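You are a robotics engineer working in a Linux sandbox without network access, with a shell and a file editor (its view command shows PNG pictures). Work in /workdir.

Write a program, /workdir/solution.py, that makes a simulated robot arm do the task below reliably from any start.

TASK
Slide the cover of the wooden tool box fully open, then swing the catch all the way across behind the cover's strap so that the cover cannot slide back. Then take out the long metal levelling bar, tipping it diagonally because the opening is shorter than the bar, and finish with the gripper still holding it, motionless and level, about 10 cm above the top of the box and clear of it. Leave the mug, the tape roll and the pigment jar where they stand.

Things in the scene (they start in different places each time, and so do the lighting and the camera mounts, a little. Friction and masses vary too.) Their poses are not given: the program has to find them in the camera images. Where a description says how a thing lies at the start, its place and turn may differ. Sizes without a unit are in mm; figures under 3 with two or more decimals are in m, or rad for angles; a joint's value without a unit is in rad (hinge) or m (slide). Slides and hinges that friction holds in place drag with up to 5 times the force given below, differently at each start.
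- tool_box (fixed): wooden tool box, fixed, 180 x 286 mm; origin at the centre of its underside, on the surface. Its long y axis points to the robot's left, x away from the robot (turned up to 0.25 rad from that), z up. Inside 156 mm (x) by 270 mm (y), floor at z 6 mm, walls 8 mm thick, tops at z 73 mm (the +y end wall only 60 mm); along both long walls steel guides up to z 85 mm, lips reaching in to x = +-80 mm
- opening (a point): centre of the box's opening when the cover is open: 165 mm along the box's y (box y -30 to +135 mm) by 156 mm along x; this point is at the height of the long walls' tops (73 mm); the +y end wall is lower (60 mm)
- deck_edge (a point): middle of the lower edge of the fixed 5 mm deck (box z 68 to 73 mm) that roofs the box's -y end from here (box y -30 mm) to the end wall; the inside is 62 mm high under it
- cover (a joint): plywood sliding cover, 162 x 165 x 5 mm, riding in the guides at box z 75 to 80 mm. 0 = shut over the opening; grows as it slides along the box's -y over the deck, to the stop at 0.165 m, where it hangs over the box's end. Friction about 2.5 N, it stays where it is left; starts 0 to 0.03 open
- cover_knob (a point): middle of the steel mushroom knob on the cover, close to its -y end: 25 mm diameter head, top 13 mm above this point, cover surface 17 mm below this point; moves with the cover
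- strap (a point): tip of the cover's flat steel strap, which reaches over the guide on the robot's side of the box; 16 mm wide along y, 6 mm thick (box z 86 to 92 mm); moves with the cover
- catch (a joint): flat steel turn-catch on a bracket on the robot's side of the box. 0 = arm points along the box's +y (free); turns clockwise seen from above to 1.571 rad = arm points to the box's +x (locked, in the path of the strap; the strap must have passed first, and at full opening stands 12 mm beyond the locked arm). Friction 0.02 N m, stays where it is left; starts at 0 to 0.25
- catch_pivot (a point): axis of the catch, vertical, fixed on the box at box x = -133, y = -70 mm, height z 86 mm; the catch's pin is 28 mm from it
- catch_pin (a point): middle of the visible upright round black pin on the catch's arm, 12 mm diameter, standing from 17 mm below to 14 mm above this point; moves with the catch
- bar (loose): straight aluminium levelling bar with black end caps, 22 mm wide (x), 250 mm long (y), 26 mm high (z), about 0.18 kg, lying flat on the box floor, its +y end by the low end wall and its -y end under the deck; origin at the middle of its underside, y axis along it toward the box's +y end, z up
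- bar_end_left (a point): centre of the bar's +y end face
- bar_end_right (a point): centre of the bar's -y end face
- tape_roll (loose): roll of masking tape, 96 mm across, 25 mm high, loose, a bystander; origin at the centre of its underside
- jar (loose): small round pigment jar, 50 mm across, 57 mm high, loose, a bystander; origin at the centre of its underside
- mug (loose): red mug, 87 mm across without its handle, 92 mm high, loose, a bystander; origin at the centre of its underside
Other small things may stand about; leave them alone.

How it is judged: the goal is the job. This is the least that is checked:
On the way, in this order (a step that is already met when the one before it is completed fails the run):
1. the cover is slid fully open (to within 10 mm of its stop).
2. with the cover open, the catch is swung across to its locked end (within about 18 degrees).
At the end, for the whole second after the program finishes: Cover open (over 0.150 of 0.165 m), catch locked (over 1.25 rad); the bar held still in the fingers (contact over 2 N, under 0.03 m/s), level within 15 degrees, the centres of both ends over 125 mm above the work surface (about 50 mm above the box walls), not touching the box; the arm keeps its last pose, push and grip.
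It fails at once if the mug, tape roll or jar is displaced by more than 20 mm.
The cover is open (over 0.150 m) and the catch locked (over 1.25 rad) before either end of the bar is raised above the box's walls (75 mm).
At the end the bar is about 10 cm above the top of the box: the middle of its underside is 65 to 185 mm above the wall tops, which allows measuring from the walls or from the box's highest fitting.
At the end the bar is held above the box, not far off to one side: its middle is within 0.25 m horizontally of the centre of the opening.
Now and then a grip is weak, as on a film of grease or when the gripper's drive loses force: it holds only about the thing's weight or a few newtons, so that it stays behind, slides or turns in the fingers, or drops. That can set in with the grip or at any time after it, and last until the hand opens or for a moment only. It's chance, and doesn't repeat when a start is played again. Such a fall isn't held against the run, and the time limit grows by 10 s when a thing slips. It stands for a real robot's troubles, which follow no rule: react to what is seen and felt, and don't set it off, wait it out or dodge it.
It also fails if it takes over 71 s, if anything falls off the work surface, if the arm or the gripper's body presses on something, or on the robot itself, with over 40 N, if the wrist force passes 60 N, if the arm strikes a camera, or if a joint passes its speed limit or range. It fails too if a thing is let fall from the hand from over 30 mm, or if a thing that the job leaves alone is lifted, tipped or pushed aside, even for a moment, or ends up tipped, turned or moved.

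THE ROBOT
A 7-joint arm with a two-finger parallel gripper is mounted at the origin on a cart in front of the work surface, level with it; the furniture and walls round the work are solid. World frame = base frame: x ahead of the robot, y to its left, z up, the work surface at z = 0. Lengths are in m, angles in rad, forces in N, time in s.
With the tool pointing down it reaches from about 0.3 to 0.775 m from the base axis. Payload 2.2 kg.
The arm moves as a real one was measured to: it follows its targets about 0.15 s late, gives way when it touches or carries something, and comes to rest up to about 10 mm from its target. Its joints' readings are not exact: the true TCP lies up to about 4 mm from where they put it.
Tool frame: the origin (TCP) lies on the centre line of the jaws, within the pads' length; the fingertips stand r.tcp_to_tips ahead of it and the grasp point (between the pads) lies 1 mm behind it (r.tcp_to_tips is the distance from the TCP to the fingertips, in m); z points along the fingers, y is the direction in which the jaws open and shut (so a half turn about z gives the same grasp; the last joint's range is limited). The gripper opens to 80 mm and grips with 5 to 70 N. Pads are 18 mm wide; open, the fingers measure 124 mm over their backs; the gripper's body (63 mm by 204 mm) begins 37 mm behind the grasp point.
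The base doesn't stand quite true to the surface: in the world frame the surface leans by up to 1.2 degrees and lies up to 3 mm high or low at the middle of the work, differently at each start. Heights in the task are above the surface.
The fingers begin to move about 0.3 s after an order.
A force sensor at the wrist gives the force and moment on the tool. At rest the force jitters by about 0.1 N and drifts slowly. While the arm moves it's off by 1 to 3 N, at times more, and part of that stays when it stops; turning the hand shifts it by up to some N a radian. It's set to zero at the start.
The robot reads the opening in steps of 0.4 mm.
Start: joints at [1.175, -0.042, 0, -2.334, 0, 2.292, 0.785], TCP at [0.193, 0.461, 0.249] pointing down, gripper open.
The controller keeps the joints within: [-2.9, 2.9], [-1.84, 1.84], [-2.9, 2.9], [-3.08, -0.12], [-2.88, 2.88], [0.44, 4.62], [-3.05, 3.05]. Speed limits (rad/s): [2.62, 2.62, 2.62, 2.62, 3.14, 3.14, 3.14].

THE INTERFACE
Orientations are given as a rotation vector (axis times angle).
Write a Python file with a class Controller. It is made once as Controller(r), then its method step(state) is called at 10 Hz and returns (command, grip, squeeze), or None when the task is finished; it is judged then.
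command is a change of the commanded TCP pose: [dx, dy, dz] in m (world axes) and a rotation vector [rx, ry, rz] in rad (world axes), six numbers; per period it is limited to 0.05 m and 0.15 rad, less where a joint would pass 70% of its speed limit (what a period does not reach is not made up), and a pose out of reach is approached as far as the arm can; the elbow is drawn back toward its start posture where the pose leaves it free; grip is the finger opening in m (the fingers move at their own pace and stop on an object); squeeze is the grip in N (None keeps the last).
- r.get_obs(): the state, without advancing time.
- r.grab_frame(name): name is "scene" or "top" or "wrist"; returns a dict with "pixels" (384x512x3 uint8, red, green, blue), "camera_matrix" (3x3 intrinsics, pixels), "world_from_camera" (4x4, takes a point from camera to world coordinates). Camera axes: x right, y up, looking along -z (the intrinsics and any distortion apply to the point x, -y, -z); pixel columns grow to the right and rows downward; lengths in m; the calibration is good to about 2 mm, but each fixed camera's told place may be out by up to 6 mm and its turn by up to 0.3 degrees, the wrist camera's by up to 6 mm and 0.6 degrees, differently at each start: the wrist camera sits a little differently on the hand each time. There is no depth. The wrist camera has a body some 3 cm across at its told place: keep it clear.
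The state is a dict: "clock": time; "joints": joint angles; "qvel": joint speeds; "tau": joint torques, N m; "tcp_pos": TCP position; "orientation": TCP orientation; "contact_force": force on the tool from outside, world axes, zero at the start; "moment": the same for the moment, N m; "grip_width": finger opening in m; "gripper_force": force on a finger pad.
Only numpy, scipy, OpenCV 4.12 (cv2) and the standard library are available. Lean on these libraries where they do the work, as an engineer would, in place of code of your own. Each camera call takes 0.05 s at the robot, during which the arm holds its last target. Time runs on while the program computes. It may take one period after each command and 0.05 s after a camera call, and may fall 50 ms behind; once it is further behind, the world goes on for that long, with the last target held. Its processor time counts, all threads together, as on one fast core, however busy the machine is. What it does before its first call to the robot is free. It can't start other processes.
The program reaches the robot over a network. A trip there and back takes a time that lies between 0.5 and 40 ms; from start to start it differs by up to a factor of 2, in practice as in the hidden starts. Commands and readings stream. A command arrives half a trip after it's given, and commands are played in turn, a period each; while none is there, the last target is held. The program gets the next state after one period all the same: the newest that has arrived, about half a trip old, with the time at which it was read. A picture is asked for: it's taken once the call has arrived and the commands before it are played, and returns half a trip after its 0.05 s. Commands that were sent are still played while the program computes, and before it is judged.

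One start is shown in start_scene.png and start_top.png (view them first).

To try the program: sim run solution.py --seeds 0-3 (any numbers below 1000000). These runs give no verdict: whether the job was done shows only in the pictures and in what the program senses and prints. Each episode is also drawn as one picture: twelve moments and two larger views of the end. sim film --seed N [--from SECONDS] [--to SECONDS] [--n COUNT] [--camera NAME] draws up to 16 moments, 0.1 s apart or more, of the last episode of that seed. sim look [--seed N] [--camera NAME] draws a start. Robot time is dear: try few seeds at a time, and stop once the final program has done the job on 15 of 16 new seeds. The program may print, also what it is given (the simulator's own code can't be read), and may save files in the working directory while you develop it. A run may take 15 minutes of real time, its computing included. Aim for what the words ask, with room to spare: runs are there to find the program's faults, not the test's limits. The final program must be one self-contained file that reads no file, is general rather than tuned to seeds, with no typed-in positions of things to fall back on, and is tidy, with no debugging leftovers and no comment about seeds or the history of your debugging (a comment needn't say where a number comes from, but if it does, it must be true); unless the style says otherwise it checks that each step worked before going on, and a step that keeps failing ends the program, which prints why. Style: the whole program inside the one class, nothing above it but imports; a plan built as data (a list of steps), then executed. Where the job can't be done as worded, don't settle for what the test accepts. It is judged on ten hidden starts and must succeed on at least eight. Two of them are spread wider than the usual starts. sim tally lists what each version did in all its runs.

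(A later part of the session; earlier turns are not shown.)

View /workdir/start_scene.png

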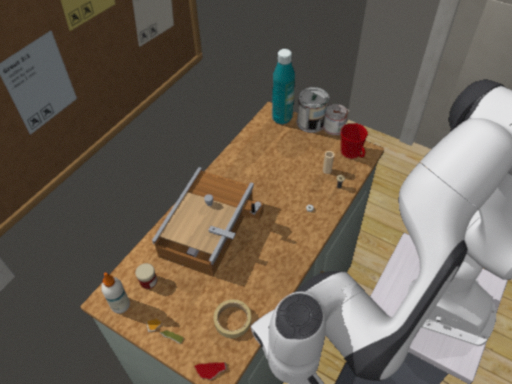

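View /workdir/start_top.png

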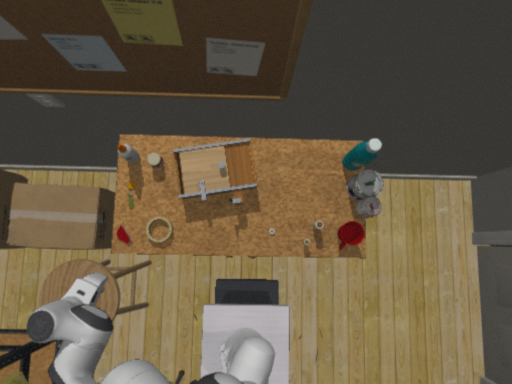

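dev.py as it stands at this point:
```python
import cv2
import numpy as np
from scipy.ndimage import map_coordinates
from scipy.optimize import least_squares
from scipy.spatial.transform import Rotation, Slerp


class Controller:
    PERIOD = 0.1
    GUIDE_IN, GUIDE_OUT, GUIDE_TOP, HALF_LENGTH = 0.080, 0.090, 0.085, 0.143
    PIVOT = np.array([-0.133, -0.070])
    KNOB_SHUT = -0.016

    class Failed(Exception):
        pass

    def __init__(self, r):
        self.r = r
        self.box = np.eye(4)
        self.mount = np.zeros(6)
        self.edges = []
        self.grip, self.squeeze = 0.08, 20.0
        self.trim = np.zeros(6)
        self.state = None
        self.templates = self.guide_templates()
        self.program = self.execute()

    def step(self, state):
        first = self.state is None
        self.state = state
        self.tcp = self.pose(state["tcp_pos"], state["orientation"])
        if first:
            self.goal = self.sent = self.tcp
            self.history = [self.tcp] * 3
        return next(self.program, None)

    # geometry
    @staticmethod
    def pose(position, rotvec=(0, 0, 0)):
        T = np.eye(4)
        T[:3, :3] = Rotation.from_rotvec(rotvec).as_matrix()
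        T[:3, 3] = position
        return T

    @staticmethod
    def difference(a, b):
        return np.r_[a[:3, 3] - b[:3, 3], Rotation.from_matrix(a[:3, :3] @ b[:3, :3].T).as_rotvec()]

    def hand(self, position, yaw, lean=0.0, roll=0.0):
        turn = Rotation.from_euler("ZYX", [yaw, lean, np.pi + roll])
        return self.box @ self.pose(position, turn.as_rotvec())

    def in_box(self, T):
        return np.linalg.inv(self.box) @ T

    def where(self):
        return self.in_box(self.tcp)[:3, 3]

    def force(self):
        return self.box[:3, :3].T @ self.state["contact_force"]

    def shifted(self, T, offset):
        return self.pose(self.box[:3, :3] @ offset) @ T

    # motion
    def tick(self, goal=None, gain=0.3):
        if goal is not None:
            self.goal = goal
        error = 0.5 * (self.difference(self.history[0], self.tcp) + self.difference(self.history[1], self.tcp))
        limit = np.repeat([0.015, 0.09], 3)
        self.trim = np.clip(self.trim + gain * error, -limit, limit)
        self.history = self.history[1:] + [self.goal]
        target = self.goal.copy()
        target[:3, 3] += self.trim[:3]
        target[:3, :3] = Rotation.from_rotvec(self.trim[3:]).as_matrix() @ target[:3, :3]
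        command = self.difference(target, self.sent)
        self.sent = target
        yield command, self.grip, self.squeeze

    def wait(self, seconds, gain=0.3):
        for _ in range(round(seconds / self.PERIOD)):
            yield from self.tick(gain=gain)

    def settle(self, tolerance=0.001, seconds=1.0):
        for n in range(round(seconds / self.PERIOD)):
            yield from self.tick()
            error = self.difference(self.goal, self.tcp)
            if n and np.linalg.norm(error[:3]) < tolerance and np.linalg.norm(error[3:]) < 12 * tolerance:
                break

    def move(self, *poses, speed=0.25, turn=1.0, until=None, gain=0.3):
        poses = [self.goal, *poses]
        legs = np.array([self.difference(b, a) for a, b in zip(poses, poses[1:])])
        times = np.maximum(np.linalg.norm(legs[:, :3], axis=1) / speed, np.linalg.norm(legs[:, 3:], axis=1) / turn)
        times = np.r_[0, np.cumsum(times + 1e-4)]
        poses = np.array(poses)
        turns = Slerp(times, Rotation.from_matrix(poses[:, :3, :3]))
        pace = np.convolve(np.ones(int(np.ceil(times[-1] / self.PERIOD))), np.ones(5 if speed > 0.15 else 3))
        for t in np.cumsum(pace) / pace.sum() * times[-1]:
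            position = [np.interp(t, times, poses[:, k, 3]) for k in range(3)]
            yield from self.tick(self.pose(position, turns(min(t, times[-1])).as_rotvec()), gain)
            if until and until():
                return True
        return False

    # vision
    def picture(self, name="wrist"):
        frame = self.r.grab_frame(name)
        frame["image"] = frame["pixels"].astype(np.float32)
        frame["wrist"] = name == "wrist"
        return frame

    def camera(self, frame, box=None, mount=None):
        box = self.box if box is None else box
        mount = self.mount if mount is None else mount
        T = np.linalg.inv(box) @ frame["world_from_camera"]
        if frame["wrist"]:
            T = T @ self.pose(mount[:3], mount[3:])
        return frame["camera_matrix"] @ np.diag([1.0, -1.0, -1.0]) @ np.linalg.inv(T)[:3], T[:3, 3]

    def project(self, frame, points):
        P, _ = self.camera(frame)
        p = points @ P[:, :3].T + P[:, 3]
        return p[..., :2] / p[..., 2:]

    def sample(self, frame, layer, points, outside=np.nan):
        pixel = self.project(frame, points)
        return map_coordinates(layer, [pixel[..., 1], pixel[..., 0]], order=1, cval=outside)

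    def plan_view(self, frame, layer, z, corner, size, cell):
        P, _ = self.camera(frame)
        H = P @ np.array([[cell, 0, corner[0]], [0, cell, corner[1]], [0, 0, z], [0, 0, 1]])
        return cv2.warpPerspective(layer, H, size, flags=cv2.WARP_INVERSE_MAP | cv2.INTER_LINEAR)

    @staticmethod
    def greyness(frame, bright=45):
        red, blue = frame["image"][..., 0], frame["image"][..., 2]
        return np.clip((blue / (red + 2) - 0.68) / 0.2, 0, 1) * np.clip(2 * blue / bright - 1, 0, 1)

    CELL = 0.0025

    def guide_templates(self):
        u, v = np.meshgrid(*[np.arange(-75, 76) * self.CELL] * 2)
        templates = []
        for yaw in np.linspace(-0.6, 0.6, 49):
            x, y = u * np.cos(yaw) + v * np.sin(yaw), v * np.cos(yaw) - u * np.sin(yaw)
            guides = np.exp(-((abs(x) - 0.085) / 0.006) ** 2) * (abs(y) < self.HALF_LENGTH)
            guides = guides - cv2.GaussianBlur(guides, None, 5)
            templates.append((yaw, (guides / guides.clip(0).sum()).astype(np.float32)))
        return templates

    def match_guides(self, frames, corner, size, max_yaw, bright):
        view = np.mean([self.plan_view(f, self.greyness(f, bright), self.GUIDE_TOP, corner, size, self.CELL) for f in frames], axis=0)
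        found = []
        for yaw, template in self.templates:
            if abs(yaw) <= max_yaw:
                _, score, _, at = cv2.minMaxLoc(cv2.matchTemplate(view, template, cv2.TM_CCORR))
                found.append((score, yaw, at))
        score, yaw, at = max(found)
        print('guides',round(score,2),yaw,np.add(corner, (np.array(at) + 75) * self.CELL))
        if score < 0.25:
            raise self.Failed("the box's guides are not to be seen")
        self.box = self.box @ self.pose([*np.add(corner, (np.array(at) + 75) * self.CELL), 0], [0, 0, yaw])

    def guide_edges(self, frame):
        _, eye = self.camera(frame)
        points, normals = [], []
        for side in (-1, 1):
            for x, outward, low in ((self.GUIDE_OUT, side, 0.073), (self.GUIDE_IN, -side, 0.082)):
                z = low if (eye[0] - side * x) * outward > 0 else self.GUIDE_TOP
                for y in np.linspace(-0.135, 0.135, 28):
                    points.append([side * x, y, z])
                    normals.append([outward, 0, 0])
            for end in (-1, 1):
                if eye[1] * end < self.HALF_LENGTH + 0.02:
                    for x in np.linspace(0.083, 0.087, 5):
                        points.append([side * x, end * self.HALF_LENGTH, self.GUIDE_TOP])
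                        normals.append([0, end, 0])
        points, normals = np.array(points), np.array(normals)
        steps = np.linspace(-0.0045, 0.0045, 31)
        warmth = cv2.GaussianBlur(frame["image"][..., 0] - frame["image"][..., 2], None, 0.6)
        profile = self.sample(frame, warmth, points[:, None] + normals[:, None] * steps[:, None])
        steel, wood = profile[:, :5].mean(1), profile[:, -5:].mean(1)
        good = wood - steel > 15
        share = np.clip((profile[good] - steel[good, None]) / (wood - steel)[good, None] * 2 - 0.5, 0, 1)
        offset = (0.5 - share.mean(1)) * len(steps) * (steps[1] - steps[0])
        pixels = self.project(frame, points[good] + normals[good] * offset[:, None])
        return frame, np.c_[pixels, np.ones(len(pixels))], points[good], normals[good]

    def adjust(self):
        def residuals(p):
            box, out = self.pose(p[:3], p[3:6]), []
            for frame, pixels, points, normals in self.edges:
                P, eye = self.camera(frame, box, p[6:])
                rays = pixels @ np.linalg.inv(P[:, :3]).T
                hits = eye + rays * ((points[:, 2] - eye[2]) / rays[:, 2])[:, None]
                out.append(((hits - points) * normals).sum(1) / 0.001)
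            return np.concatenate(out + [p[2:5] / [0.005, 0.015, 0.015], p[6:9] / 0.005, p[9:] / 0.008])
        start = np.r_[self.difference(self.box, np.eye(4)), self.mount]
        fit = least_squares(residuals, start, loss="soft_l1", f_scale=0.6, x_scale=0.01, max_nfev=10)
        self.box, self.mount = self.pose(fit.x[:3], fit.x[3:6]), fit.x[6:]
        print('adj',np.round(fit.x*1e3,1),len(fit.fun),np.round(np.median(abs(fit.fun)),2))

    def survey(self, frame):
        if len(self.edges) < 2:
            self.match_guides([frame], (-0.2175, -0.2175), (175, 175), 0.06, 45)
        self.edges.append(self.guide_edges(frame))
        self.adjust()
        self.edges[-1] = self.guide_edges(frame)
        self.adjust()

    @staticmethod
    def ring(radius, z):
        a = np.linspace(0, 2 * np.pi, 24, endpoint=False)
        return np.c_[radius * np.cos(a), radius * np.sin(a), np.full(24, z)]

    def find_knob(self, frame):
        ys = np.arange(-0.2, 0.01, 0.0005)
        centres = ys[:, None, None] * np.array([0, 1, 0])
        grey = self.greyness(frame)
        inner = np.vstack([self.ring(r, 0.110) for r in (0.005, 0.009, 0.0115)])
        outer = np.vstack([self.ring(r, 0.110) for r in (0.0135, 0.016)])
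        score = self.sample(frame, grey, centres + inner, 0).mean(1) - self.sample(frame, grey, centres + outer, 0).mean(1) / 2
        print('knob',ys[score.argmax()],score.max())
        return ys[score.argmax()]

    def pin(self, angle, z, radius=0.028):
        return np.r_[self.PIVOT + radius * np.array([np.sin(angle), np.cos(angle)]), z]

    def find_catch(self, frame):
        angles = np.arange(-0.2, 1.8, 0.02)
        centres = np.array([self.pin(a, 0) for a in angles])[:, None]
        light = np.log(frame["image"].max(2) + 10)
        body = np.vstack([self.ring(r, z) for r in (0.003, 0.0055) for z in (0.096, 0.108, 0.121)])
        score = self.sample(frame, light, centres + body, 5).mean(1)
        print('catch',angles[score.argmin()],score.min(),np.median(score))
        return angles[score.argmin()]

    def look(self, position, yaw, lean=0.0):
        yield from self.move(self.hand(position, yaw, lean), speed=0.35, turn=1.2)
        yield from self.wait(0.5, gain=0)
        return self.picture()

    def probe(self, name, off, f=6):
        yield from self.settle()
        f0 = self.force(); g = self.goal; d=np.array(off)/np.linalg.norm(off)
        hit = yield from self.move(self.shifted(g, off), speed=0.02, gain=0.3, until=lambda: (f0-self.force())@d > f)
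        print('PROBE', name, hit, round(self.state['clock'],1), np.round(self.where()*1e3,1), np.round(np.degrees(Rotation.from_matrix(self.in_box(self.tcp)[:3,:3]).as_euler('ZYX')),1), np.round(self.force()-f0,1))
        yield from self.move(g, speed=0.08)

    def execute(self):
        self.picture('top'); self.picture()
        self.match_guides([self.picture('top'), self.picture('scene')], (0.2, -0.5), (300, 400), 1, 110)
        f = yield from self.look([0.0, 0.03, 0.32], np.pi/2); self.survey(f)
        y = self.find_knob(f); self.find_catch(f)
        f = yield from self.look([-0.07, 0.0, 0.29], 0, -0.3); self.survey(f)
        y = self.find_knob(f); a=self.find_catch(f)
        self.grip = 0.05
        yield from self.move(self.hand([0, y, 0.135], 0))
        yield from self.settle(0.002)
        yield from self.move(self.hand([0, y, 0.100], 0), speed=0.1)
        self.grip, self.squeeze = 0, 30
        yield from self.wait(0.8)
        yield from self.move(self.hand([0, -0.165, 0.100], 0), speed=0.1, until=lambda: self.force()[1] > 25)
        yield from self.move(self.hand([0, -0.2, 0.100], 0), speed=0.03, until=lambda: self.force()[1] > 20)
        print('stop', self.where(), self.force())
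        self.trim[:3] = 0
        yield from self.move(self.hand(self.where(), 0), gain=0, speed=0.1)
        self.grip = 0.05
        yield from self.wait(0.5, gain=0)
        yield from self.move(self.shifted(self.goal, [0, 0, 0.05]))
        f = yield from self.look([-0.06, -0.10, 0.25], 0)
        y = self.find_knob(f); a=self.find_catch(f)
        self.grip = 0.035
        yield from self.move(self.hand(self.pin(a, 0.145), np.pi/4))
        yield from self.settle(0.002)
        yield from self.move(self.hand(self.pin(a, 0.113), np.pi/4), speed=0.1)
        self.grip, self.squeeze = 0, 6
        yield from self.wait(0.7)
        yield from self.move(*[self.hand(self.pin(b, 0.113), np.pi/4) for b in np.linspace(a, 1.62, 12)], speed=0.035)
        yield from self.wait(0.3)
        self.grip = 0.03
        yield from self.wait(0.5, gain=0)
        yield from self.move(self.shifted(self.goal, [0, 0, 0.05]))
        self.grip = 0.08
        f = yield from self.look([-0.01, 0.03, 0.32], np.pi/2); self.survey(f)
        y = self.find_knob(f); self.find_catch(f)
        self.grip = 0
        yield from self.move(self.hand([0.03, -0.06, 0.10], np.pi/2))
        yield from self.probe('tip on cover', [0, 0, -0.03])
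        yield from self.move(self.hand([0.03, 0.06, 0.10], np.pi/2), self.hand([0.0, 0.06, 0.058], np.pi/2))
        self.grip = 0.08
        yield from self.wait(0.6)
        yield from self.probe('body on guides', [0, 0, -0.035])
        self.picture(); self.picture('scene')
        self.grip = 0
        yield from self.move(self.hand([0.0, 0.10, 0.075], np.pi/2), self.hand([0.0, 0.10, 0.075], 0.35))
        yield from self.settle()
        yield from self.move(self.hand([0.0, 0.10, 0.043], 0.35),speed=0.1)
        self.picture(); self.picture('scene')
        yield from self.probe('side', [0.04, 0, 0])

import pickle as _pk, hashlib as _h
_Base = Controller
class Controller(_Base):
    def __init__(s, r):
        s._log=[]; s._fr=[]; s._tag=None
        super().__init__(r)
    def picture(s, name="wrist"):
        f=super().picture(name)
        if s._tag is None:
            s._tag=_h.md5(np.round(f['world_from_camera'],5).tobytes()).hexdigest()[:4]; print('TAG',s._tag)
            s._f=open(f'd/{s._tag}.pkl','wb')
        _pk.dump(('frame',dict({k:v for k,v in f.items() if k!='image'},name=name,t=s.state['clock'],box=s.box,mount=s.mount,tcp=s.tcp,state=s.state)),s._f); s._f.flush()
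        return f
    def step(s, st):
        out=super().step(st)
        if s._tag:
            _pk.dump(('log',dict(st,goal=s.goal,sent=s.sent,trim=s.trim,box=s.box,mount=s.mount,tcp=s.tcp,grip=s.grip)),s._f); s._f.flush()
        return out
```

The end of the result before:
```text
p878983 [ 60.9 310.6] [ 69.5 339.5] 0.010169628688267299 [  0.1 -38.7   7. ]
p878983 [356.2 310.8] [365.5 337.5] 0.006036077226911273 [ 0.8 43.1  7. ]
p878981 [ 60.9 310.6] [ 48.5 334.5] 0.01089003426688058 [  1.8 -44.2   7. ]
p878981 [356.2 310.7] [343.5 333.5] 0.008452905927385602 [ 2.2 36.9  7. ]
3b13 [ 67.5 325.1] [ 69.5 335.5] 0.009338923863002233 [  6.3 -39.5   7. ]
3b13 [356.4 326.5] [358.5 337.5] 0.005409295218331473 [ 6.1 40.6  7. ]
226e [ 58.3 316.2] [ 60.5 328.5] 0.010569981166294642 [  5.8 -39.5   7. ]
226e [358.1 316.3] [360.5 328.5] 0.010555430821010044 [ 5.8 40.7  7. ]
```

```bash
cd /workdir; cat > solution.py <<'E'
import itertools

import cv2
import numpy as np
from scipy.ndimage import map_coordinates
from scipy.optimize import least_squares
from scipy.spatial import ConvexHull
from scipy.spatial.transform import Rotation, Slerp


class Controller:
    """Opens the tool box, locks its catch and takes out the levelling bar.

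    Held across the box, the gripper's body lands on the guides before the fingers reach
    the bar. So the hand enters the opening diagonally, pinches the bar between the edges
    of its pads, tips it until the body is above the guides, and then squares up the grip.

    Positions are in the box's frame and poses are 4x4 matrices. Hand poses that go to the
    arm are in the world frame. A bar pose has its origin at the bar's "foot", the middle
    of the lower edge of its -y end. Actions are generators of one command per period.
    """

    # A step that fails runs "recover" and goes back to "resume" (by default itself).
    PLAN = [
        dict(name="find the box", do="find_box", check="check_box", tries=2),
        dict(name="open the cover", do="open_cover", check="check_cover", recover="let_go", tries=3),
        dict(name="lock the catch", do="lock_catch", check="check_catch", recover="let_go", tries=3),
        dict(name="find the bar", do="find_bar", check="check_room", recover="centre_bar", tries=4),
        dict(name="grip the bar", do="grip_bar", check="check_grip", recover="put_down",
             resume="find the bar", tries=4),
        dict(name="draw the bar out", do="draw_bar", check="check_grip", recover="put_down",
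             resume="find the bar", tries=3),
        dict(name="hold the bar level", do="raise_bar", check="check_level", recover="put_down",
             resume="find the bar", tries=3),
    ]

    # The box and the bar.
    HALF_LENGTH, FLOOR = 0.143, 0.006
    WALL_X, WALL_TOP = 0.078, 0.073
    END_Y, END_TOP = 0.135, 0.060
    DECK_Y, COVER_TOP = -0.030, 0.080
    GUIDE_IN, GUIDE_OUT, GUIDE_TOP = 0.080, 0.090, 0.085
    KNOB_TOP, STRAP_TOP, STRAP_OPEN_Y = 0.110, 0.092, -0.097
    PIVOT, PIN_RADIUS, LOCKED = np.array([-0.133, -0.070]), 0.028, np.pi / 2
    BAR_WIDTH, BAR_LENGTH, BAR_HEIGHT, BAR_CAP = 0.022, 0.250, 0.026, 0.008
    TIP_ANGLE = 0.27  # lifts the bar over the end wall but keeps it below the deck
    FINAL_HEIGHT = 0.180

    # The hand, in the tool frame. Outlines are mirrored in x and y.
    OPEN, PAD = 0.080, 0.018
    BODY = [(0.014, 0.092, -0.0385), (0.017, 0.096, -0.044), (0.008, 0.101, -0.044),
            (0.019, 0.097, -0.070), (0.010, 0.103, -0.095), (0.0315, 0.015, -0.100)]
    FINGERS = [(0.009, 0.055, 0.008), (0.011, 0.063, -0.038)]
    TIP_CORNERS = np.array([[0.006, -0.0395, 0.007], [0.006, 0.0406, 0.007]])

    # The arm: links as (a, d, sin alpha), and the model used to cancel joint friction.
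    LINKS = [(0, 0.333, 0), (0, 0, -1), (0, 0.316, 1), (0.0825, 0, 1),
             (-0.0825, 0.384, -1), (0, 0, 1), (0.088, 0, 1)]
    JOINT_STIFFNESS = np.diag([34.0, 48, 50, 18, 73, 39, 14.5])
    TOOL_STIFFNESS = np.diag([500.0, 500, 500, 12.8, 12.8, 12.8])
    JOINT_FRICTION = np.array([0.40, 1.35, 0.56, 0.47, 1.6, 1.3, 0.42])
    PERIOD, LAG = 0.1, 0.285

    CELL, TEMPLATE_HALF = 0.0025, 75  # plan views used to search for the guides

    class Failed(Exception):
        """A step did not work; the message says why."""

    def __init__(self, r):
        self.r = r
        self.state = self.tcp = self.goal = self.sent = None
        self.history = []
        self.grip, self.squeeze = self.OPEN, 20.0
        self.box = np.eye(4)
        self.mount = np.zeros(6)  # the wrist camera's error of place and turn
        self.edges, self.tips, self.misfit = [], [], np.inf
        self.knob_y = self.cover_gap = self.catch = None
        self.side_view = self.bar = self.grasp = self.held = None
        self.templates = self.guide_templates()
        self.hulls = [self.hull(self.BODY), self.hull(self.FINGERS)]
        self.rim = self.box_rim()
        self.program = self.execute()

    def step(self, state):
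        self.state = state
        self.tcp = self.pose(state["tcp_pos"], state["orientation"])
        if self.goal is None:
            self.goal = self.sent = self.tcp
            self.history = [(state["clock"] - self.PERIOD, self.tcp)]
        return next(self.program, None)

    def execute(self):
        names = [step["name"] for step in self.PLAN]
        failures = dict.fromkeys(names, 0)
        index = 0
        while index < len(self.PLAN):
            step = self.PLAN[index]
            try:
                for part in ("do", "check"):
                    yield from getattr(self, step[part])() or ()
            except self.Failed as why:
                failures[step["name"]] += 1
                self.say(f"could not {step['name']}: {why}")
                if failures[step["name"]] >= step["tries"]:
                    self.say(f"giving up after {step['tries']} tries")
                    return
                if "recover" in step:
                    yield from getattr(self, step["recover"])()
                index = names.index(step.get("resume", step["name"]))
            else:
                self.say(f"{step['name']}: done")
                index += 1

    def say(self, text):
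        print(f"{self.state['clock']:5.1f} s  {text}")

    def require(self, condition, why):
        if not condition:
            raise self.Failed(why)

    # ------------------------------------------------------------------ box, cover, catch

    def find_box(self):
        """Rough pose from the fixed cameras, then a fit to two wrist views."""
        self.tips = self.tips or self.find_fingertips(self.picture())
        if not self.edges:
            self.box = np.eye(4)
            self.match_guides([self.picture("top"), self.picture("scene")], (0.2, -0.5), (310, 400), 1.0, 85)
        self.edges = []
        for position, yaw, lean in (([-0.01, 0.0, 0.36], np.pi / 2, -0.2), ([-0.07, 0.0, 0.30], 0.0, -0.3)):
            frame = yield from self.look(position, yaw, lean)
            self.match_guides([frame], (-0.2275, -0.2275), (183, 183), 0.08, 45)
            self.survey(frame)

    def check_box(self):
        self.require(self.misfit < 0.001, "the guides do not fit the pictures")
        self.read_fittings(self.edges[-1][0])

    def open_cover(self):
        """Take the knob with the jaws in line with the slide and pull until the stop is felt."""
        z, stop = self.KNOB_TOP - 0.009, self.knob_y - self.cover_gap
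        self.grip = 0.046
        yield from self.reach(self.hand([0, self.knob_y, z], 0), 0.035)
        width = yield from self.close(25)
        self.require(width > 0.008, "the fingers missed the knob")
        yield from self.move(self.hand([0, stop + 0.005, z], 0), speed=0.12, until=lambda: self.force()[1] > 25)
        enough = min(self.force()[1] + 8, 24)
        yield from self.move(self.hand([0, stop - 0.022, z], 0), speed=0.025, until=lambda: self.force()[1] > enough)
        yield from self.let_go()

    def check_cover(self):
        self.read_fittings((yield from self.look([-0.07, -0.11, 0.24], 0.0)))
        self.require(self.cover_gap < 0.005, f"the cover is {self.cover_gap * 1000:.0f} mm short of its stop")

    def lock_catch(self):
        """Hold the pin lightly, jaws along the chord of its arc, and lead it round the pivot."""
        arc = [self.hand(self.pin(a, 0.113), np.pi / 4) for a in np.linspace(self.catch, self.LOCKED + 0.15, 12)]
        self.grip = 0.034
        yield from self.reach(arc[0], 0.035)
        width = yield from self.close(6)
        self.require(width > 0.006, "the fingers missed the pin")
        yield from self.move(*arc[1:], speed=0.04, until=lambda: np.linalg.norm(self.force()) > 25)
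        yield from self.wait(0.4)
        yield from self.let_go()

    def check_catch(self):
        yield from self.look_from_side()
        self.read_fittings(self.side_view, knob=False)
        self.require(self.catch > self.LOCKED - 0.15, f"the catch stands at {self.catch:.2f} rad")
        self.require(self.cover_gap < 0.010, "the cover has slid back")

    def let_go(self):
        """Stop pushing, open the fingers and back off upward."""
        yield from self.move(self.tcp, speed=0.15)
        self.grip = min(self.state["grip_width"] + 0.022, self.OPEN)
        yield from self.wait(0.4)
        yield from self.move(self.raised(self.goal, max(0.15 - self.where()[2], 0.03)))

    # ------------------------------------------------------------------ the bar

    def look_from_side(self):
        self.grip = self.OPEN
        self.side_view = yield from self.look([-0.09, 0.03, 0.31], np.pi / 2)

    def find_bar(self):
        self.bar = self.held = None
        if self.side_view is None:
            yield from self.look_from_side()
        side, self.side_view = self.side_view, None
        above = yield from self.look([0.02, 0.05, 0.28], np.pi / 2, -0.25)
        self.survey(above)
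        self.bar = self.triangulate_bar(side, above)

    def check_room(self):
        """Choose a square grip if the bar lies high enough for one, else a diagonal pinch."""
        self.grasp = self.square_grasp()
        if self.grasp is None:
            room, self.grasp = self.diagonal_grasp(self.bar)
            self.require(room > 0.003, "there is no room for the hand beside it")

    def centre_bar(self):
        """Push the bar's free end to the middle of the box with the shut fingers."""
        if self.bar is None:
            return
        y = 0.085
        x, _, z = self.bar[:3, 3] + self.bar[:3, 1] * (y - self.bar[1, 3]) / self.bar[1, 1]
        side, touching = np.sign(x), (self.BAR_WIDTH + self.PAD) / 2
        z += self.BAR_HEIGHT
        start = [x + side * (touching + 0.007), y, z]
        lean = max(-side * np.linspace(0, 0.4, 5), key=lambda a: self.clearance(self.in_box(self.hand(start, 0, a))))
        self.grip = 0.0
        try:
            yield from self.reach(self.hand(start, 0, lean), 0.06)
        except self.Failed as why:
            self.say(f"could not get beside the bar: {why}")
        else:
            yield from self.move(self.hand([side * touching, y, z], 0, lean), speed=0.04, until=self.bump(10))
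            yield from self.wait(0.3)
            yield from self.move(self.hand([side * (touching + 0.004), y, z], 0, lean), speed=0.04)
        yield from self.move(self.raised(self.goal, 0.08))

    def grip_bar(self):
        in_bar = np.linalg.inv(self.bar) @ self.grasp
        diagonal = abs(in_bar[0, 0]) > 0.2
        self.grip = self.OPEN if diagonal else 0.05
        yield from self.reach(self.box @ self.grasp, 0.045, speed=0.04)
        width = yield from self.close(25 if diagonal else 70)
        self.require(width > 0.018, "the fingers missed the bar")
        if diagonal:
            yield from self.tip_and_square(in_bar[1, 3], -np.sign(in_bar[0, 0]))
        else:
            self.held = np.linalg.inv(in_bar)

    def tip_and_square(self, along, sense):
        """The pinch has swung the bar's foot against a wall: tip the bar on it, then turn the hand square."""
        grasp = self.in_box(self.tcp)
        reach = self.WALL_X - self.BAR_WIDTH / 2 - sense * grasp[0, 3]
        heading = sense * np.arcsin(np.clip(reach / along, 0, 0.55))
        foot = np.r_[grasp[:2, 3] + along * np.array([np.sin(heading), -np.cos(heading)]), self.FLOOR]
        flat, tipped = self.bar_pose(foot, heading, 0), self.bar_pose(foot, heading, self.TIP_ANGLE)
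        square = self.grasp_pose([0, along, grasp[2, 3] - self.FLOOR], np.pi / 2)
        blocked = self.bump(15)

        def trouble():
            return blocked() or self.state["grip_width"] < 0.018

        stopped = yield from self.move(self.box @ tipped @ np.linalg.inv(flat) @ grasp, speed=0.05, until=trouble)
        self.require(not stopped, "the bar did not come up with the pinch")
        stopped = yield from self.move(self.box @ tipped @ square, speed=0.05, turn=0.6, until=trouble)
        self.require(not stopped, "the bar was lost in squaring up the grip")
        yield from self.wait(0.2)
        yield from self.close(70)
        self.held = np.linalg.inv(square)

    def check_grip(self):
        self.require(self.see_held_bar(), "the bar is not in the fingers")

    def draw_bar(self):
        """Steepen the bar while its foot travels out from under the deck, then lift it out."""
        bar = self.carried()
        (x, y, z), (heading, pitch) = bar[:3, 3], self.bar_angles(bar)
        clear = self.DECK_Y + 0.028
        if z < self.END_TOP and y < clear:
            path = [([x, y + 0.005, z + 0.005], heading, pitch + 0.02)]
            path += [([0, at, height], 0, tip)
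                     for at, height, tip in ((-0.085, 0.015, 0.31), (-0.045, 0.018, 0.41), (clear, 0.025, 0.5))
                     if at > y + 0.02 or at == clear]
            path.append(([0, clear, 0.115], 0, 0.25))
        else:
            path = [([x, y, max(z + 0.04, 0.115)], heading, min(pitch, 0.25))]
        yield from self.carry([self.bar_pose(*point) for point in path], speed=0.09)

    def raise_bar(self):
        """Level the bar over the opening, allowing for any turn it has taken in the fingers."""
        middle = (self.DECK_Y + self.END_Y) / 2
        final = self.bar_pose([0, middle - self.BAR_LENGTH / 2, self.FINAL_HEIGHT], 0, 0)
        for _ in range(3):
            yield from self.carry([final], speed=0.12)
            yield from self.wait(0.5)
            self.check_grip()
            if abs(self.bar_angles(self.carried())[1]) < 0.07:
                break

    def check_level(self):
        before = self.bar_angles(self.carried())[1]
        yield from self.wait(0.3)
        self.check_grip()
        pitch = self.bar_angles(self.carried())[1]
        self.require(abs(pitch) < 0.12 and abs(pitch - before) < 0.05, "the bar is turning in the fingers")
        self.require(abs(self.carried()[2, 3] - self.FINAL_HEIGHT) < 0.03, "the bar is not at its height")

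    def carry(self, bar_poses, speed):
        """Move the held bar through the poses, watching for a slip or a snag."""
        start, ticks, blocked = self.held, itertools.count(1), self.bump(12)

        def watch():
            self.require(not blocked(), "the bar has snagged")
            if next(ticks) % 4 == 0 or self.state["grip_width"] < 0.018:
                self.check_grip()
                turned = np.linalg.norm(self.difference(self.held, start)[3:])
                self.require(turned < 0.15, "the bar has turned in the fingers")

        yield from self.move(*[self.box @ bar @ np.linalg.inv(start) for bar in bar_poses],
                             speed=speed, turn=0.5, until=watch)

    def put_down(self):
        """If the bar is still in the fingers, rest it on the box before letting go."""
        if self.held is not None and self.state["grip_width"] > 0.018:
            yield from self.wait(0.3)
            self.see_held_bar()
            bar = self.carried()
            (x, y, z), heading = bar[:3, 3], self.bar_angles(bar)[0]
            on_cover = y < self.DECK_Y - 0.005 and z > self.END_TOP
            z = self.COVER_TOP if on_cover else self.FLOOR
            run, rise = self.END_Y - y, self.END_TOP - z
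            pitch = np.arctan2(rise, run) if np.hypot(run, rise) < self.BAR_LENGTH or on_cover else 0.1
            rest = self.box @ self.bar_pose([x, y, z], heading, pitch) @ np.linalg.inv(self.held)
            yield from self.move(rest, speed=0.08, turn=0.5, until=self.bump(7))
        yield from self.let_go()

    def carried(self):
        return self.in_box(self.tcp) @ self.held

    # ------------------------------------------------------------------ grasp planning

    @staticmethod
    def hull(outline):
        points = [np.multiply(p, (a, b, 1)) for p in outline for a in (-1, 1) for b in (-1, 1)]
        return np.unique(ConvexHull(points).equations.round(6), axis=0).astype(np.float32)

    def box_rim(self):
        """Points along the edges of the open box that the hand could touch."""
        lines = [([-self.WALL_X, y, z], [self.WALL_X, y, z])
                 for y, z in ((self.END_Y, self.END_TOP), (self.DECK_Y, self.COVER_TOP))]
        lines += [([side * x, self.DECK_Y, z], [side * x, self.HALF_LENGTH, z]) for side in (-1, 1)
                  for x, z in ((self.GUIDE_IN, self.GUIDE_TOP), (self.WALL_X, self.WALL_TOP))]
        return np.vstack([np.linspace(a, b, 45) for a, b in lines] + [self.pin(self.LOCKED, 0.125)])

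    def clearance(self, hand):
        """Least distance between the open hand and the box."""
        points = ((self.rim - hand[:3, 3]) @ hand[:3, :3]).astype(np.float32)
        return min((faces[:, :3] @ points.T + faces[:, 3:]).max(0).min() for faces in self.hulls)

    def square_grasp(self):
        """The square grip nearest the bar's middle that clears the box, if there is one."""
        for offset in sorted(np.arange(-0.09, 0.091, 0.005), key=abs):
            grasp = self.bar @ self.grasp_pose([0, self.BAR_LENGTH / 2 + offset, self.BAR_HEIGHT - 0.008], np.pi / 2)
            if self.clearance(grasp) > 0.005:
                return grasp
        return None

    def diagonal_grasp(self, bar):
        """The pinch with the most room, both between hand and box and between pads and bar."""
        pads = np.array([[x, y, z] for x in (-self.PAD / 2, self.PAD / 2)
                         for y in (-self.OPEN / 2, self.OPEN / 2) for z in (-0.004, self.r.tcp_to_tips)])
        best = (-np.inf, None)
        for slant, lean, mirrored in itertools.product(np.radians(np.arange(32, 62, 2)),
                                                       (0, -0.07, 0.07, -0.14, 0.14), (False, True)):
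            turned = self.grasp_pose([0, 0, 0], np.pi - slant if mirrored else slant, lean)
            slack = abs(pads @ turned[0, :3]).min() - self.BAR_WIDTH / 2
            for along, across in itertools.product(np.arange(0.185, 0.211, 0.005), (0, -0.002, 0.002)):
                if slack - abs(across) > best[0]:
                    turned[:3, 3] = across, along, self.BAR_HEIGHT - 0.004
                    room = min(self.clearance(bar @ turned), slack - abs(across))
                    if room > best[0]:
                        best = (room, bar @ turned)
        return best

    # ------------------------------------------------------------------ motion

    def jacobian(self):
        T, axes, origins = np.eye(4), [], []
        for (a, d, sa), q in zip(self.LINKS, self.state["joints"]):
            ca, c, s = 1 - abs(sa), np.cos(q), np.sin(q)
            T = T @ [[c, -s, 0, a], [s * ca, c * ca, -sa, -sa * d], [s * sa, c * sa, ca, ca * d], [0, 0, 0, 1]]
            axes.append(T[:3, 2])
            origins.append(T[:3, 3])
        return np.hstack([np.cross(axes, self.tcp[:3, 3] - np.array(origins)), axes]).T

    def tick(self, goal):
        """One period toward the goal, with feedback on the late arm and its joint friction cancelled."""
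        clock = self.state["clock"]
        times, goals = zip(*self.history)
        errors = np.array([self.difference(old, self.tcp) for old in goals])
        error = np.array([np.interp(clock - self.LAG, times, column) for column in errors.T])
        J = self.jacobian()
        rates = np.linalg.pinv(J) @ (self.difference(goal, self.goal) / self.PERIOD + 1.5 * error)
        stiffness = self.JOINT_STIFFNESS + J.T @ self.TOOL_STIFFNESS @ J
        friction = J @ np.linalg.solve(stiffness, self.JOINT_FRICTION * np.tanh(rates / 0.016))
        command = self.difference(self.displaced(goal, 0.45 * error + friction), self.sent)
        command /= max(1, np.linalg.norm(command[:3]) / 0.048, np.linalg.norm(command[3:]) / 0.145)
        self.goal, self.sent = goal, self.displaced(self.sent, command)
        self.history = self.history[-3:] + [(clock, goal)]
        yield command, self.grip, self.squeeze

    def wait(self, seconds):
        for _ in range(round(seconds / self.PERIOD)):
            yield from self.tick(self.goal)

    def settle(self, tolerance):
        yield from self.wait(0.2)
        for _ in range(8):
            error = self.difference(self.goal, self.tcp)
            if np.linalg.norm(error[:3]) < tolerance and np.linalg.norm(error[3:]) < 10 * tolerance:
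                return
            yield from self.wait(self.PERIOD)

    def move(self, *poses, speed=0.25, turn=1.0, until=None):
        """Glide through the poses; returns True if `until` cut the move short."""
        poses = np.array([self.goal, *poses])
        legs = np.array([self.difference(b, a) for a, b in zip(poses, poses[1:])])
        spans = np.maximum(np.linalg.norm(legs[:, :3], axis=1) / speed, np.linalg.norm(legs[:, 3:], axis=1) / turn)
        times = np.r_[0, np.cumsum(spans + 1e-4)]
        turns = Slerp(times, Rotation.from_matrix(poses[:, :3, :3]))
        pace = np.convolve(np.ones(int(np.ceil(times[-1] / self.PERIOD))), np.ones(5 if speed > 0.15 else 3))
        for t in np.minimum(np.cumsum(pace) / pace.sum(), 1) * times[-1]:
            position = [np.interp(t, times, poses[:, k, 3]) for k in range(3)]
            yield from self.tick(self.pose(position, turns(t).as_rotvec()))
            if until and until():
                return True
        return False

    def bump(self, newtons):
        """A test for the wrist force having changed by this much from now."""
        start = self.force()
        return lambda: np.linalg.norm(self.force() - start) > newtons

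    def reach(self, pose, back, speed=0.08):
        """Line up behind the pose, then feel the way in along the fingers."""
        yield from self.move(pose @ self.pose([0, 0, -back - 0.03]), pose @ self.pose([0, 0, -back]))
        yield from self.settle(0.0015)
        touched = self.bump(7)
        stopped = yield from self.move(pose, speed=speed, until=touched)
        if not stopped:
            yield from self.wait(0.2)
        short = np.linalg.norm(self.difference(pose, self.tcp)[:3])
        self.require(not touched() or short < 0.004, "the hand touched something on the way in")

    def close(self, squeeze):
        """Shut the fingers and return their opening once they have stopped."""
        self.grip, self.squeeze = 0.0, squeeze
        yield from self.wait(0.4)
        widths = []
        while len(widths) < 3 or (abs(widths[-3] - widths[-1]) > 0.0005 and len(widths) < 25):
            yield from self.wait(self.PERIOD)
            widths.append(self.state["grip_width"])
        return widths[-1]

    def look(self, position, yaw, lean=0.0):
        yield from self.move(self.hand(position, yaw, lean), speed=0.33, turn=1.15)
        yield from self.wait(0.4)
        return self.picture()

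    # ------------------------------------------------------------------ geometry

    @staticmethod
    def pose(position, rotvec=(0, 0, 0)):
        T = np.eye(4)
        T[:3, :3] = Rotation.from_rotvec(rotvec).as_matrix()
        T[:3, 3] = position
        return T

    @staticmethod
    def difference(a, b):
        return np.r_[a[:3, 3] - b[:3, 3], Rotation.from_matrix(a[:3, :3] @ b[:3, :3].T).as_rotvec()]

    def displaced(self, T, change):
        moved = self.pose(T[:3, 3] + change[:3], change[3:])
        moved[:3, :3] = moved[:3, :3] @ T[:3, :3]
        return moved

    def raised(self, T, height):
        return self.pose(self.box[:3, 2] * height) @ T

    def grasp_pose(self, position, yaw, lean=0.0):
        """Fingers down; the jaws open along y at yaw 0, and lean tilts the hand about them."""
        return self.pose(position, Rotation.from_euler("ZYX", [yaw, lean, np.pi]).as_rotvec())

    def hand(self, position, yaw, lean=0.0):
        return self.box @ self.grasp_pose(position, yaw, lean)

    def bar_pose(self, foot, heading, pitch):
        return self.pose(foot, Rotation.from_euler("ZX", [heading, pitch]).as_rotvec())

    @staticmethod
    def bar_angles(bar):
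        return np.arctan2(-bar[0, 1], bar[1, 1]), np.arcsin(bar[2, 1])

    def pin(self, angle, z):
        return np.r_[self.PIVOT + self.PIN_RADIUS * np.array([np.sin(angle), np.cos(angle)]), z]

    def in_box(self, T):
        return np.linalg.inv(self.box) @ T

    def where(self):
        return self.in_box(self.tcp)[:3, 3]

    def force(self):
        return self.box[:3, :3].T @ self.state["contact_force"]

    # ------------------------------------------------------------------ cameras

    def picture(self, name="wrist"):
        frame = self.r.grab_frame(name)
        frame["image"] = cv2.GaussianBlur(frame["pixels"].astype(np.float32), None, 0.6)
        frame["wrist"] = name == "wrist"
        return frame

    def camera(self, frame, origin=None, mount=None):
        """Projection matrix and eye point in the frame `origin` (by default the box)."""
        T = np.linalg.inv(self.box if origin is None else origin) @ frame["world_from_camera"]
        if frame["wrist"]:
            T = T @ self.pose(*np.split(self.mount if mount is None else mount, 2))
        return frame["camera_matrix"] @ np.diag([1.0, -1.0, -1.0]) @ np.linalg.inv(T)[:3], T[:3, 3]

    @staticmethod
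    def project(P, points):
        p = points @ P[:, :3].T + P[:, 3]
        return p[..., :2] / p[..., 2:]

    @staticmethod
    def rays(P, pixels):
        return np.c_[pixels, np.ones(len(pixels))] @ np.linalg.inv(P[:, :3]).T

    def sample(self, frame, layer, points, outside):
        pixels = self.project(self.camera(frame)[0], points)
        return map_coordinates(layer, [pixels[..., 1], pixels[..., 0]], order=1, cval=outside)

    @staticmethod
    def greyness(frame, bright=45):
        """1 on bare metal, 0 on wood and on anything much darker than `bright`."""
        red, blue = frame["image"][..., 0], frame["image"][..., 2]
        return np.clip((blue / (red + 2) - 0.66) / 0.2, 0, 1) * np.clip(2 * blue / bright - 1, 0, 1)

    def find_fingertips(self, frame):
        """Inner corners of the open black fingertips, which tie the camera to the hand."""
        dark = np.clip((100 - frame["image"].max(2)) / 50, 0, 1)
        right = np.pad(np.ones((14, 20), np.float32), ((14, 0), (20, 0)))
        P, _ = self.camera(frame, self.tcp)
        points, pixels = [], []
        for point, corner in zip(self.TIP_CORNERS, (cv2.flip(right, 1), right)):
            u, v = np.maximum(self.project(P, point) - (70, 60), 0).astype(int)
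            misfit, _, at, _ = cv2.minMaxLoc(cv2.matchTemplate(dark[v:v + 120, u:u + 140], corner, cv2.TM_SQDIFF))
            if misfit < 0.03 * corner.size:
                points.append(point)
                pixels.append(np.add(at, (u + 19.5, v + 13.5)))
        return frame, self.tcp, np.reshape(points, (-1, 3)), np.reshape(pixels, (-1, 2))

    # ------------------------------------------------------------------ seeing the box

    def guide_templates(self):
        u, v = np.meshgrid(*[np.arange(-self.TEMPLATE_HALF, self.TEMPLATE_HALF + 1) * self.CELL] * 2)
        templates = []
        for yaw in np.linspace(-0.7, 0.7, 57):
            x, y = u * np.cos(yaw) + v * np.sin(yaw), v * np.cos(yaw) - u * np.sin(yaw)
            across = abs(x) - (self.GUIDE_IN + self.GUIDE_OUT) / 2
            guides = np.exp(-(across / 0.006) ** 2) * (abs(y) < self.HALF_LENGTH)
            guides -= cv2.GaussianBlur(guides, None, 5)
            templates.append((yaw, (guides / guides.clip(0).sum()).astype(np.float32)))
        return templates

    def match_guides(self, frames, corner, size, max_yaw, bright):
        """Move the box's frame to where its two guides best match a plan view of the pictures."""
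        plane = np.array([[self.CELL, 0, corner[0]], [0, self.CELL, corner[1]], [0, 0, self.GUIDE_TOP], [0, 0, 1]])
        view = np.mean([cv2.warpPerspective(self.greyness(frame, bright), self.camera(frame)[0] @ plane, size,
                                            flags=cv2.WARP_INVERSE_MAP | cv2.INTER_LINEAR) for frame in frames], 0)
        matches = []
        for yaw, template in self.templates:
            if abs(yaw) <= max_yaw:
                _, score, _, at = cv2.minMaxLoc(cv2.matchTemplate(view, template, cv2.TM_CCORR))
                matches.append((score, yaw, at))
        score, yaw, at = max(matches)
        self.require(score > 0.15, "the box's guides are not to be seen")
        centre = corner + np.add(at, self.TEMPLATE_HALF) * self.CELL
        self.box = self.box @ self.pose([*centre, 0], [0, 0, yaw])

    def guide_edges(self, frame):
        """Pixels where steel meets wood, with the outline points and normals they belong to."""
        P, eye = self.camera(frame)
        outline = []
        for side in (-1, 1):
            for x, outward, low in ((self.GUIDE_OUT, side, self.WALL_TOP), (self.GUIDE_IN, -side, 0.082)):
                z = low if (eye[0] - side * x) * outward > 0 else self.GUIDE_TOP
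                outline += [(side * x, y, z, outward, 0, 0) for y in np.linspace(-self.END_Y, self.END_Y, 28)]
            for end in (-1, 1):
                outline += [(side * x, end * self.HALF_LENGTH, self.GUIDE_TOP, 0, end, 0)
                            for x in np.linspace(self.GUIDE_IN + 0.003, self.GUIDE_OUT - 0.003, 5)]
        points, normals = np.hsplit(np.array(outline), 2)
        steps, spacing = np.linspace(-0.0045, 0.0045, 31, retstep=True)
        warmth = frame["image"][..., 0] - frame["image"][..., 2]
        profiles = self.sample(frame, warmth, points[:, None] + normals[:, None] * steps[:, None], np.nan)
        steel, wood = profiles[:, :5].mean(1), profiles[:, -5:].mean(1)
        good = wood - steel > 15
        woodiness = np.clip(2 * (profiles[good] - steel[good, None]) / (wood - steel)[good, None] - 0.5, 0, 1)
        offsets = (0.5 - woodiness).sum(1, keepdims=True) * spacing
        return frame, self.project(P, points[good] + normals[good] * offsets), points[good], normals[good]

    def survey(self, frame):
        """Add a wrist view, and fit the box's pose and the camera's mount to all views so far."""
        def residuals(p):
            box, mount, out = self.pose(p[:3], p[3:6]), p[6:], []
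            for view, pixels, points, normals in self.edges:
                P, eye = self.camera(view, box, mount)
                rays = self.rays(P, pixels)
                hits = eye + rays * (points[:, 2:] - eye[2]) / rays[:, 2:]
                out.append(((hits - points) * normals).sum(1) * 1000)
            view, tcp, points, pixels = self.tips
            tips = self.project(self.camera(view, tcp, mount)[0], points) - pixels
            priors = [p[2:5] / (0.005, 0.015, 0.015), mount[:3] / 0.005, mount[3:] / 0.008]
            return np.concatenate(out + [2 * tips.ravel()] + priors)

        earlier = self.edges
        for _ in range(2):
            self.edges = earlier + [self.guide_edges(frame)]
            fit = least_squares(residuals, np.r_[self.difference(self.box, np.eye(4)), self.mount],
                                loss="soft_l1", f_scale=0.6, x_scale=0.01, max_nfev=15)
            self.box, self.mount = self.pose(fit.x[:3], fit.x[3:6]), fit.x[6:]
        self.misfit = np.median(abs(fit.fun)) / 1000 if len(self.edges[-1][1]) > 40 else np.inf

    @staticmethod
    def rings(radii, heights):
        return np.array([[r * np.cos(a), r * np.sin(a), z] for r in radii for z in heights
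                         for a in np.linspace(0, 2 * np.pi, 24, endpoint=False)])

    def find_steel(self, frame, inside, around, what):
        """The y at which a steel shape on the cover best matches the picture."""
        ys = np.arange(-0.2, 0.1, 0.0005)
        shifts, grey = ys[:, None, None] * (0, 1, 0), self.greyness(frame)
        score = (self.sample(frame, grey, shifts + inside, 0).mean(1)
                 - self.sample(frame, grey, shifts + around, 0).mean(1) / 2)
        self.require(score.max() > 0.4, f"the {what} is not to be seen")
        return ys[score > score.max() - 0.01].mean()

    def read_fittings(self, frame, knob=True):
        """Measure the knob's place, the cover's distance from its stop and the catch's angle."""
        if knob:
            self.knob_y = self.find_steel(frame, self.rings((0.005, 0.009, 0.0115), [self.KNOB_TOP]),
                                          self.rings((0.0135, 0.016), [self.KNOB_TOP]), "knob")
        inside, around = (np.array([[x, side * y, self.STRAP_TOP] for x in np.linspace(-0.076, -0.045, 12)
                                    for y in ys for side in (-1, 1)]) for ys in ((0.005, 0.0075), (0.0085, 0.011)))
        self.cover_gap = self.find_steel(frame, inside, around, "strap") - self.STRAP_OPEN_Y
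        angles = np.arange(-0.2, 1.8, 0.02)
        pins = np.array([self.pin(a, 0) for a in angles])[:, None] + self.rings((0.003, 0.0055), (0.096, 0.108, 0.121))
        light = self.sample(frame, np.log(frame["image"].max(2) + 10), pins, 5).mean(1)
        self.catch = np.clip(angles[light.argmin()], 0, self.LOCKED)

    # ------------------------------------------------------------------ seeing the bar

    def metal_patches(self, frame, hidden=()):
        """Pixel lists of the patches of bare metal, leaving out the convex regions in `hidden`."""
        mask = (self.greyness(frame, 55) > 0.5).astype(np.uint8)
        for corners in hidden:
            cv2.fillConvexPoly(mask, cv2.convexHull(corners.round().astype(np.int32)), 0)
        mask = cv2.morphologyEx(mask, cv2.MORPH_OPEN, np.ones((5, 5), np.uint8))
        count, labels, stats, _ = cv2.connectedComponentsWithStats(mask)
        return [np.argwhere(labels == n)[:, ::-1] for n in range(1, count) if stats[n, cv2.CC_STAT_AREA] > 1000]

    def sight_bar(self, frame):
        """The eye, the normal of the plane through it and the bar's axis, and the rays to the metal's ends."""
        P, eye = self.camera(frame)
        guides = [self.project(P, np.array(list(itertools.product(
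            (side * (self.GUIDE_IN - 0.002), side * (self.GUIDE_OUT + 0.002)),
            (-self.HALF_LENGTH, self.HALF_LENGTH), (self.WALL_TOP, self.GUIDE_TOP))))) for side in (-1, 1)]
        scale = (eye[2] - self.END_TOP) / frame["camera_matrix"][0, 0]
        strips = []
        for pixels in self.metal_patches(frame, guides):
            centre, axes, spread = cv2.PCACompute2(pixels.astype(float), None)
            length, width = np.sqrt(12 * spread.ravel()) * scale
            along = (pixels - centre) @ axes[0]
            ray = self.rays(P, centre)[0]
            place = eye + ray * (self.END_TOP - eye[2]) / ray[2]
            if length > 0.07 and 0.013 < width < 0.045 and abs(place[0]) < 0.1 and place[1] > -0.07:
                trunk = pixels[abs(along) < 0.4 * np.ptp(along)].astype(float)
                centre, axes = cv2.PCACompute(trunk, None)
                along = (pixels - centre) @ axes[0]
                strips.append((len(pixels), centre + np.outer(np.percentile(along, [0.2, 99.8]), axes[0])))
        self.require(strips, "the bar is not to be seen in or on the box")
        ends = self.rays(P, max(strips, key=lambda strip: strip[0])[1])
        normal = np.cross(*ends)
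        return eye, normal / np.linalg.norm(normal), ends

    def triangulate_bar(self, side, above):
        """The bar's pose from two views, whether it lies on the floor or rests on the box."""
        side_eye, side_normal, _ = self.sight_bar(side)
        eye, _, ends = self.sight_bar(above)
        ends = ends[np.argsort(ends[:, 1])]
        axis = eye + ends * ((side_eye - eye) @ side_normal / (ends @ side_normal))[:, None]
        lying = self.FLOOR + self.BAR_HEIGHT / 2
        self.require(np.all((axis[:, 2] > lying - 0.02) & (axis[:, 2] < 0.2)), "the two views of the bar disagree")
        if axis[:, 2].max() < lying + 0.018:
            axis = eye + ends * (lying - eye[2]) / ends[:, 2:]
        dx, dy, dz = axis[1] - axis[0]
        bar = self.bar_pose(axis[1], np.arctan2(-dx, dy), np.arctan2(dz, np.hypot(dx, dy)))
        up = bar[:3, 2]
        cap = eye + ends[1] * ((axis[1] - eye) @ up + self.BAR_HEIGHT / 2) / (ends[1] @ up)
        to_foot = (cap - axis[1]) @ bar[:3, 1] + self.BAR_CAP - self.BAR_LENGTH
        return bar @ self.pose([0, to_foot, -self.BAR_HEIGHT / 2])

    def see_held_bar(self):
        """Update the bar's tilt in the fingers from how its width tapers in the wrist picture."""
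        width = self.state["grip_width"]
        if not 0.018 < width < 0.030:
            return False
        P, eye = self.camera(*self.tips[:2])
        u, v = self.project(P, np.array([self.PAD, 0, -0.005]))
        for pixels in self.metal_patches(self.picture()):
            if np.linalg.norm(pixels - (u, v), axis=1).min() > 3:
                continue
            rows, spans = (a[10:] for a in np.unique(pixels[pixels[:, 1] < v + 15, 1], return_counts=True))
            if len(rows) < 30:
                break
            left, right = (self.rays(P, np.c_[u + side * spans / 2, rows]) for side in (-1, 1))
            top = eye + (left + right) / 2 * width / np.linalg.norm(right - left, axis=1, keepdims=True)
            dx, dz, x, z = cv2.fitLine((top[:, ::2] * 1000).astype(np.float32), cv2.DIST_HUBER, 1, 0.01, 0.001).ravel()
            grasp = np.linalg.inv(self.held)[:3, 3]
            self.held = np.linalg.inv(self.grasp_pose(grasp, np.pi / 2, -np.arctan(dz / dx)))
            return True
        return False
E
cat >> harness.py <<'E'
    def say(s,t):
        x=''
        f=lambda v:np.round(np.array(v)*1e3,1).tolist()
        if 'find the box' in t: x=f"box {f(s.difference(s.box,np.eye(4)))} mount {f(s.mount)} tips {len(s.tips[2])} misfit {f(s.misfit)}"
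        if s.knob_y is not None and ('box' in t or 'cover' in t or 'catch' in t): x+=f" knob {f(s.knob_y)} gap {f(s.cover_gap)} catch {s.catch:.2f}"
        if 'find the bar' in t and s.bar is not None: x=f"bar {f(s.bar[:3,3])} {f(s.bar_angles(s.bar))} grasp {f(s.grasp[:3,3])} {np.round(np.degrees(Rotation.from_matrix(s.grasp[:3,:3]).as_euler('ZYX')))} clr {f(float(s.clearance(s.grasp)))}"
        elif s.held is not None: x=f"bar {f(s.carried()[:3,3])} {f(s.bar_angles(s.carried()))} w {f(s.state['grip_width'])} tilts {s._log}"; s._log=[]
        super().say(t+' '+x)
    def see_held_bar(s):
        ok=super().see_held_bar(); s._log.append(round(float(np.degrees(np.arcsin(-s.held[2,1]))),1) if ok else None); return ok
E
cat > go.sh <<'E'
cat solution.py harness.py $2 > dev.py; sim run dev.py --seeds $1 | sed 's/(forces smoothed.*limit)//'
E
sh go.sh 3
```

```text
seed 3: stopped at 0.20 s: the program stopped with an error, or used up its computing time (0.2 s)
  peaks : {'wrist_N': 0.04, 'joint_speed': 0.0}
  printed:
    Traceback (most recent call last):
      File "/workdir/dev.py", line 736, in step
        _pk.dump(('log',dict(st,goal=s.goal,sent=s.sent,trim=s.trim,box=s.box,mount=s.mount,tcp=s.tcp,grip=s.grip)),s._f); s._f.flush()
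                                                             ^^^^^^
    AttributeError: 'Controller' object has no attribute 'trim'. Did you mean: 'rim'?
    TAG dd0b
1 run
```

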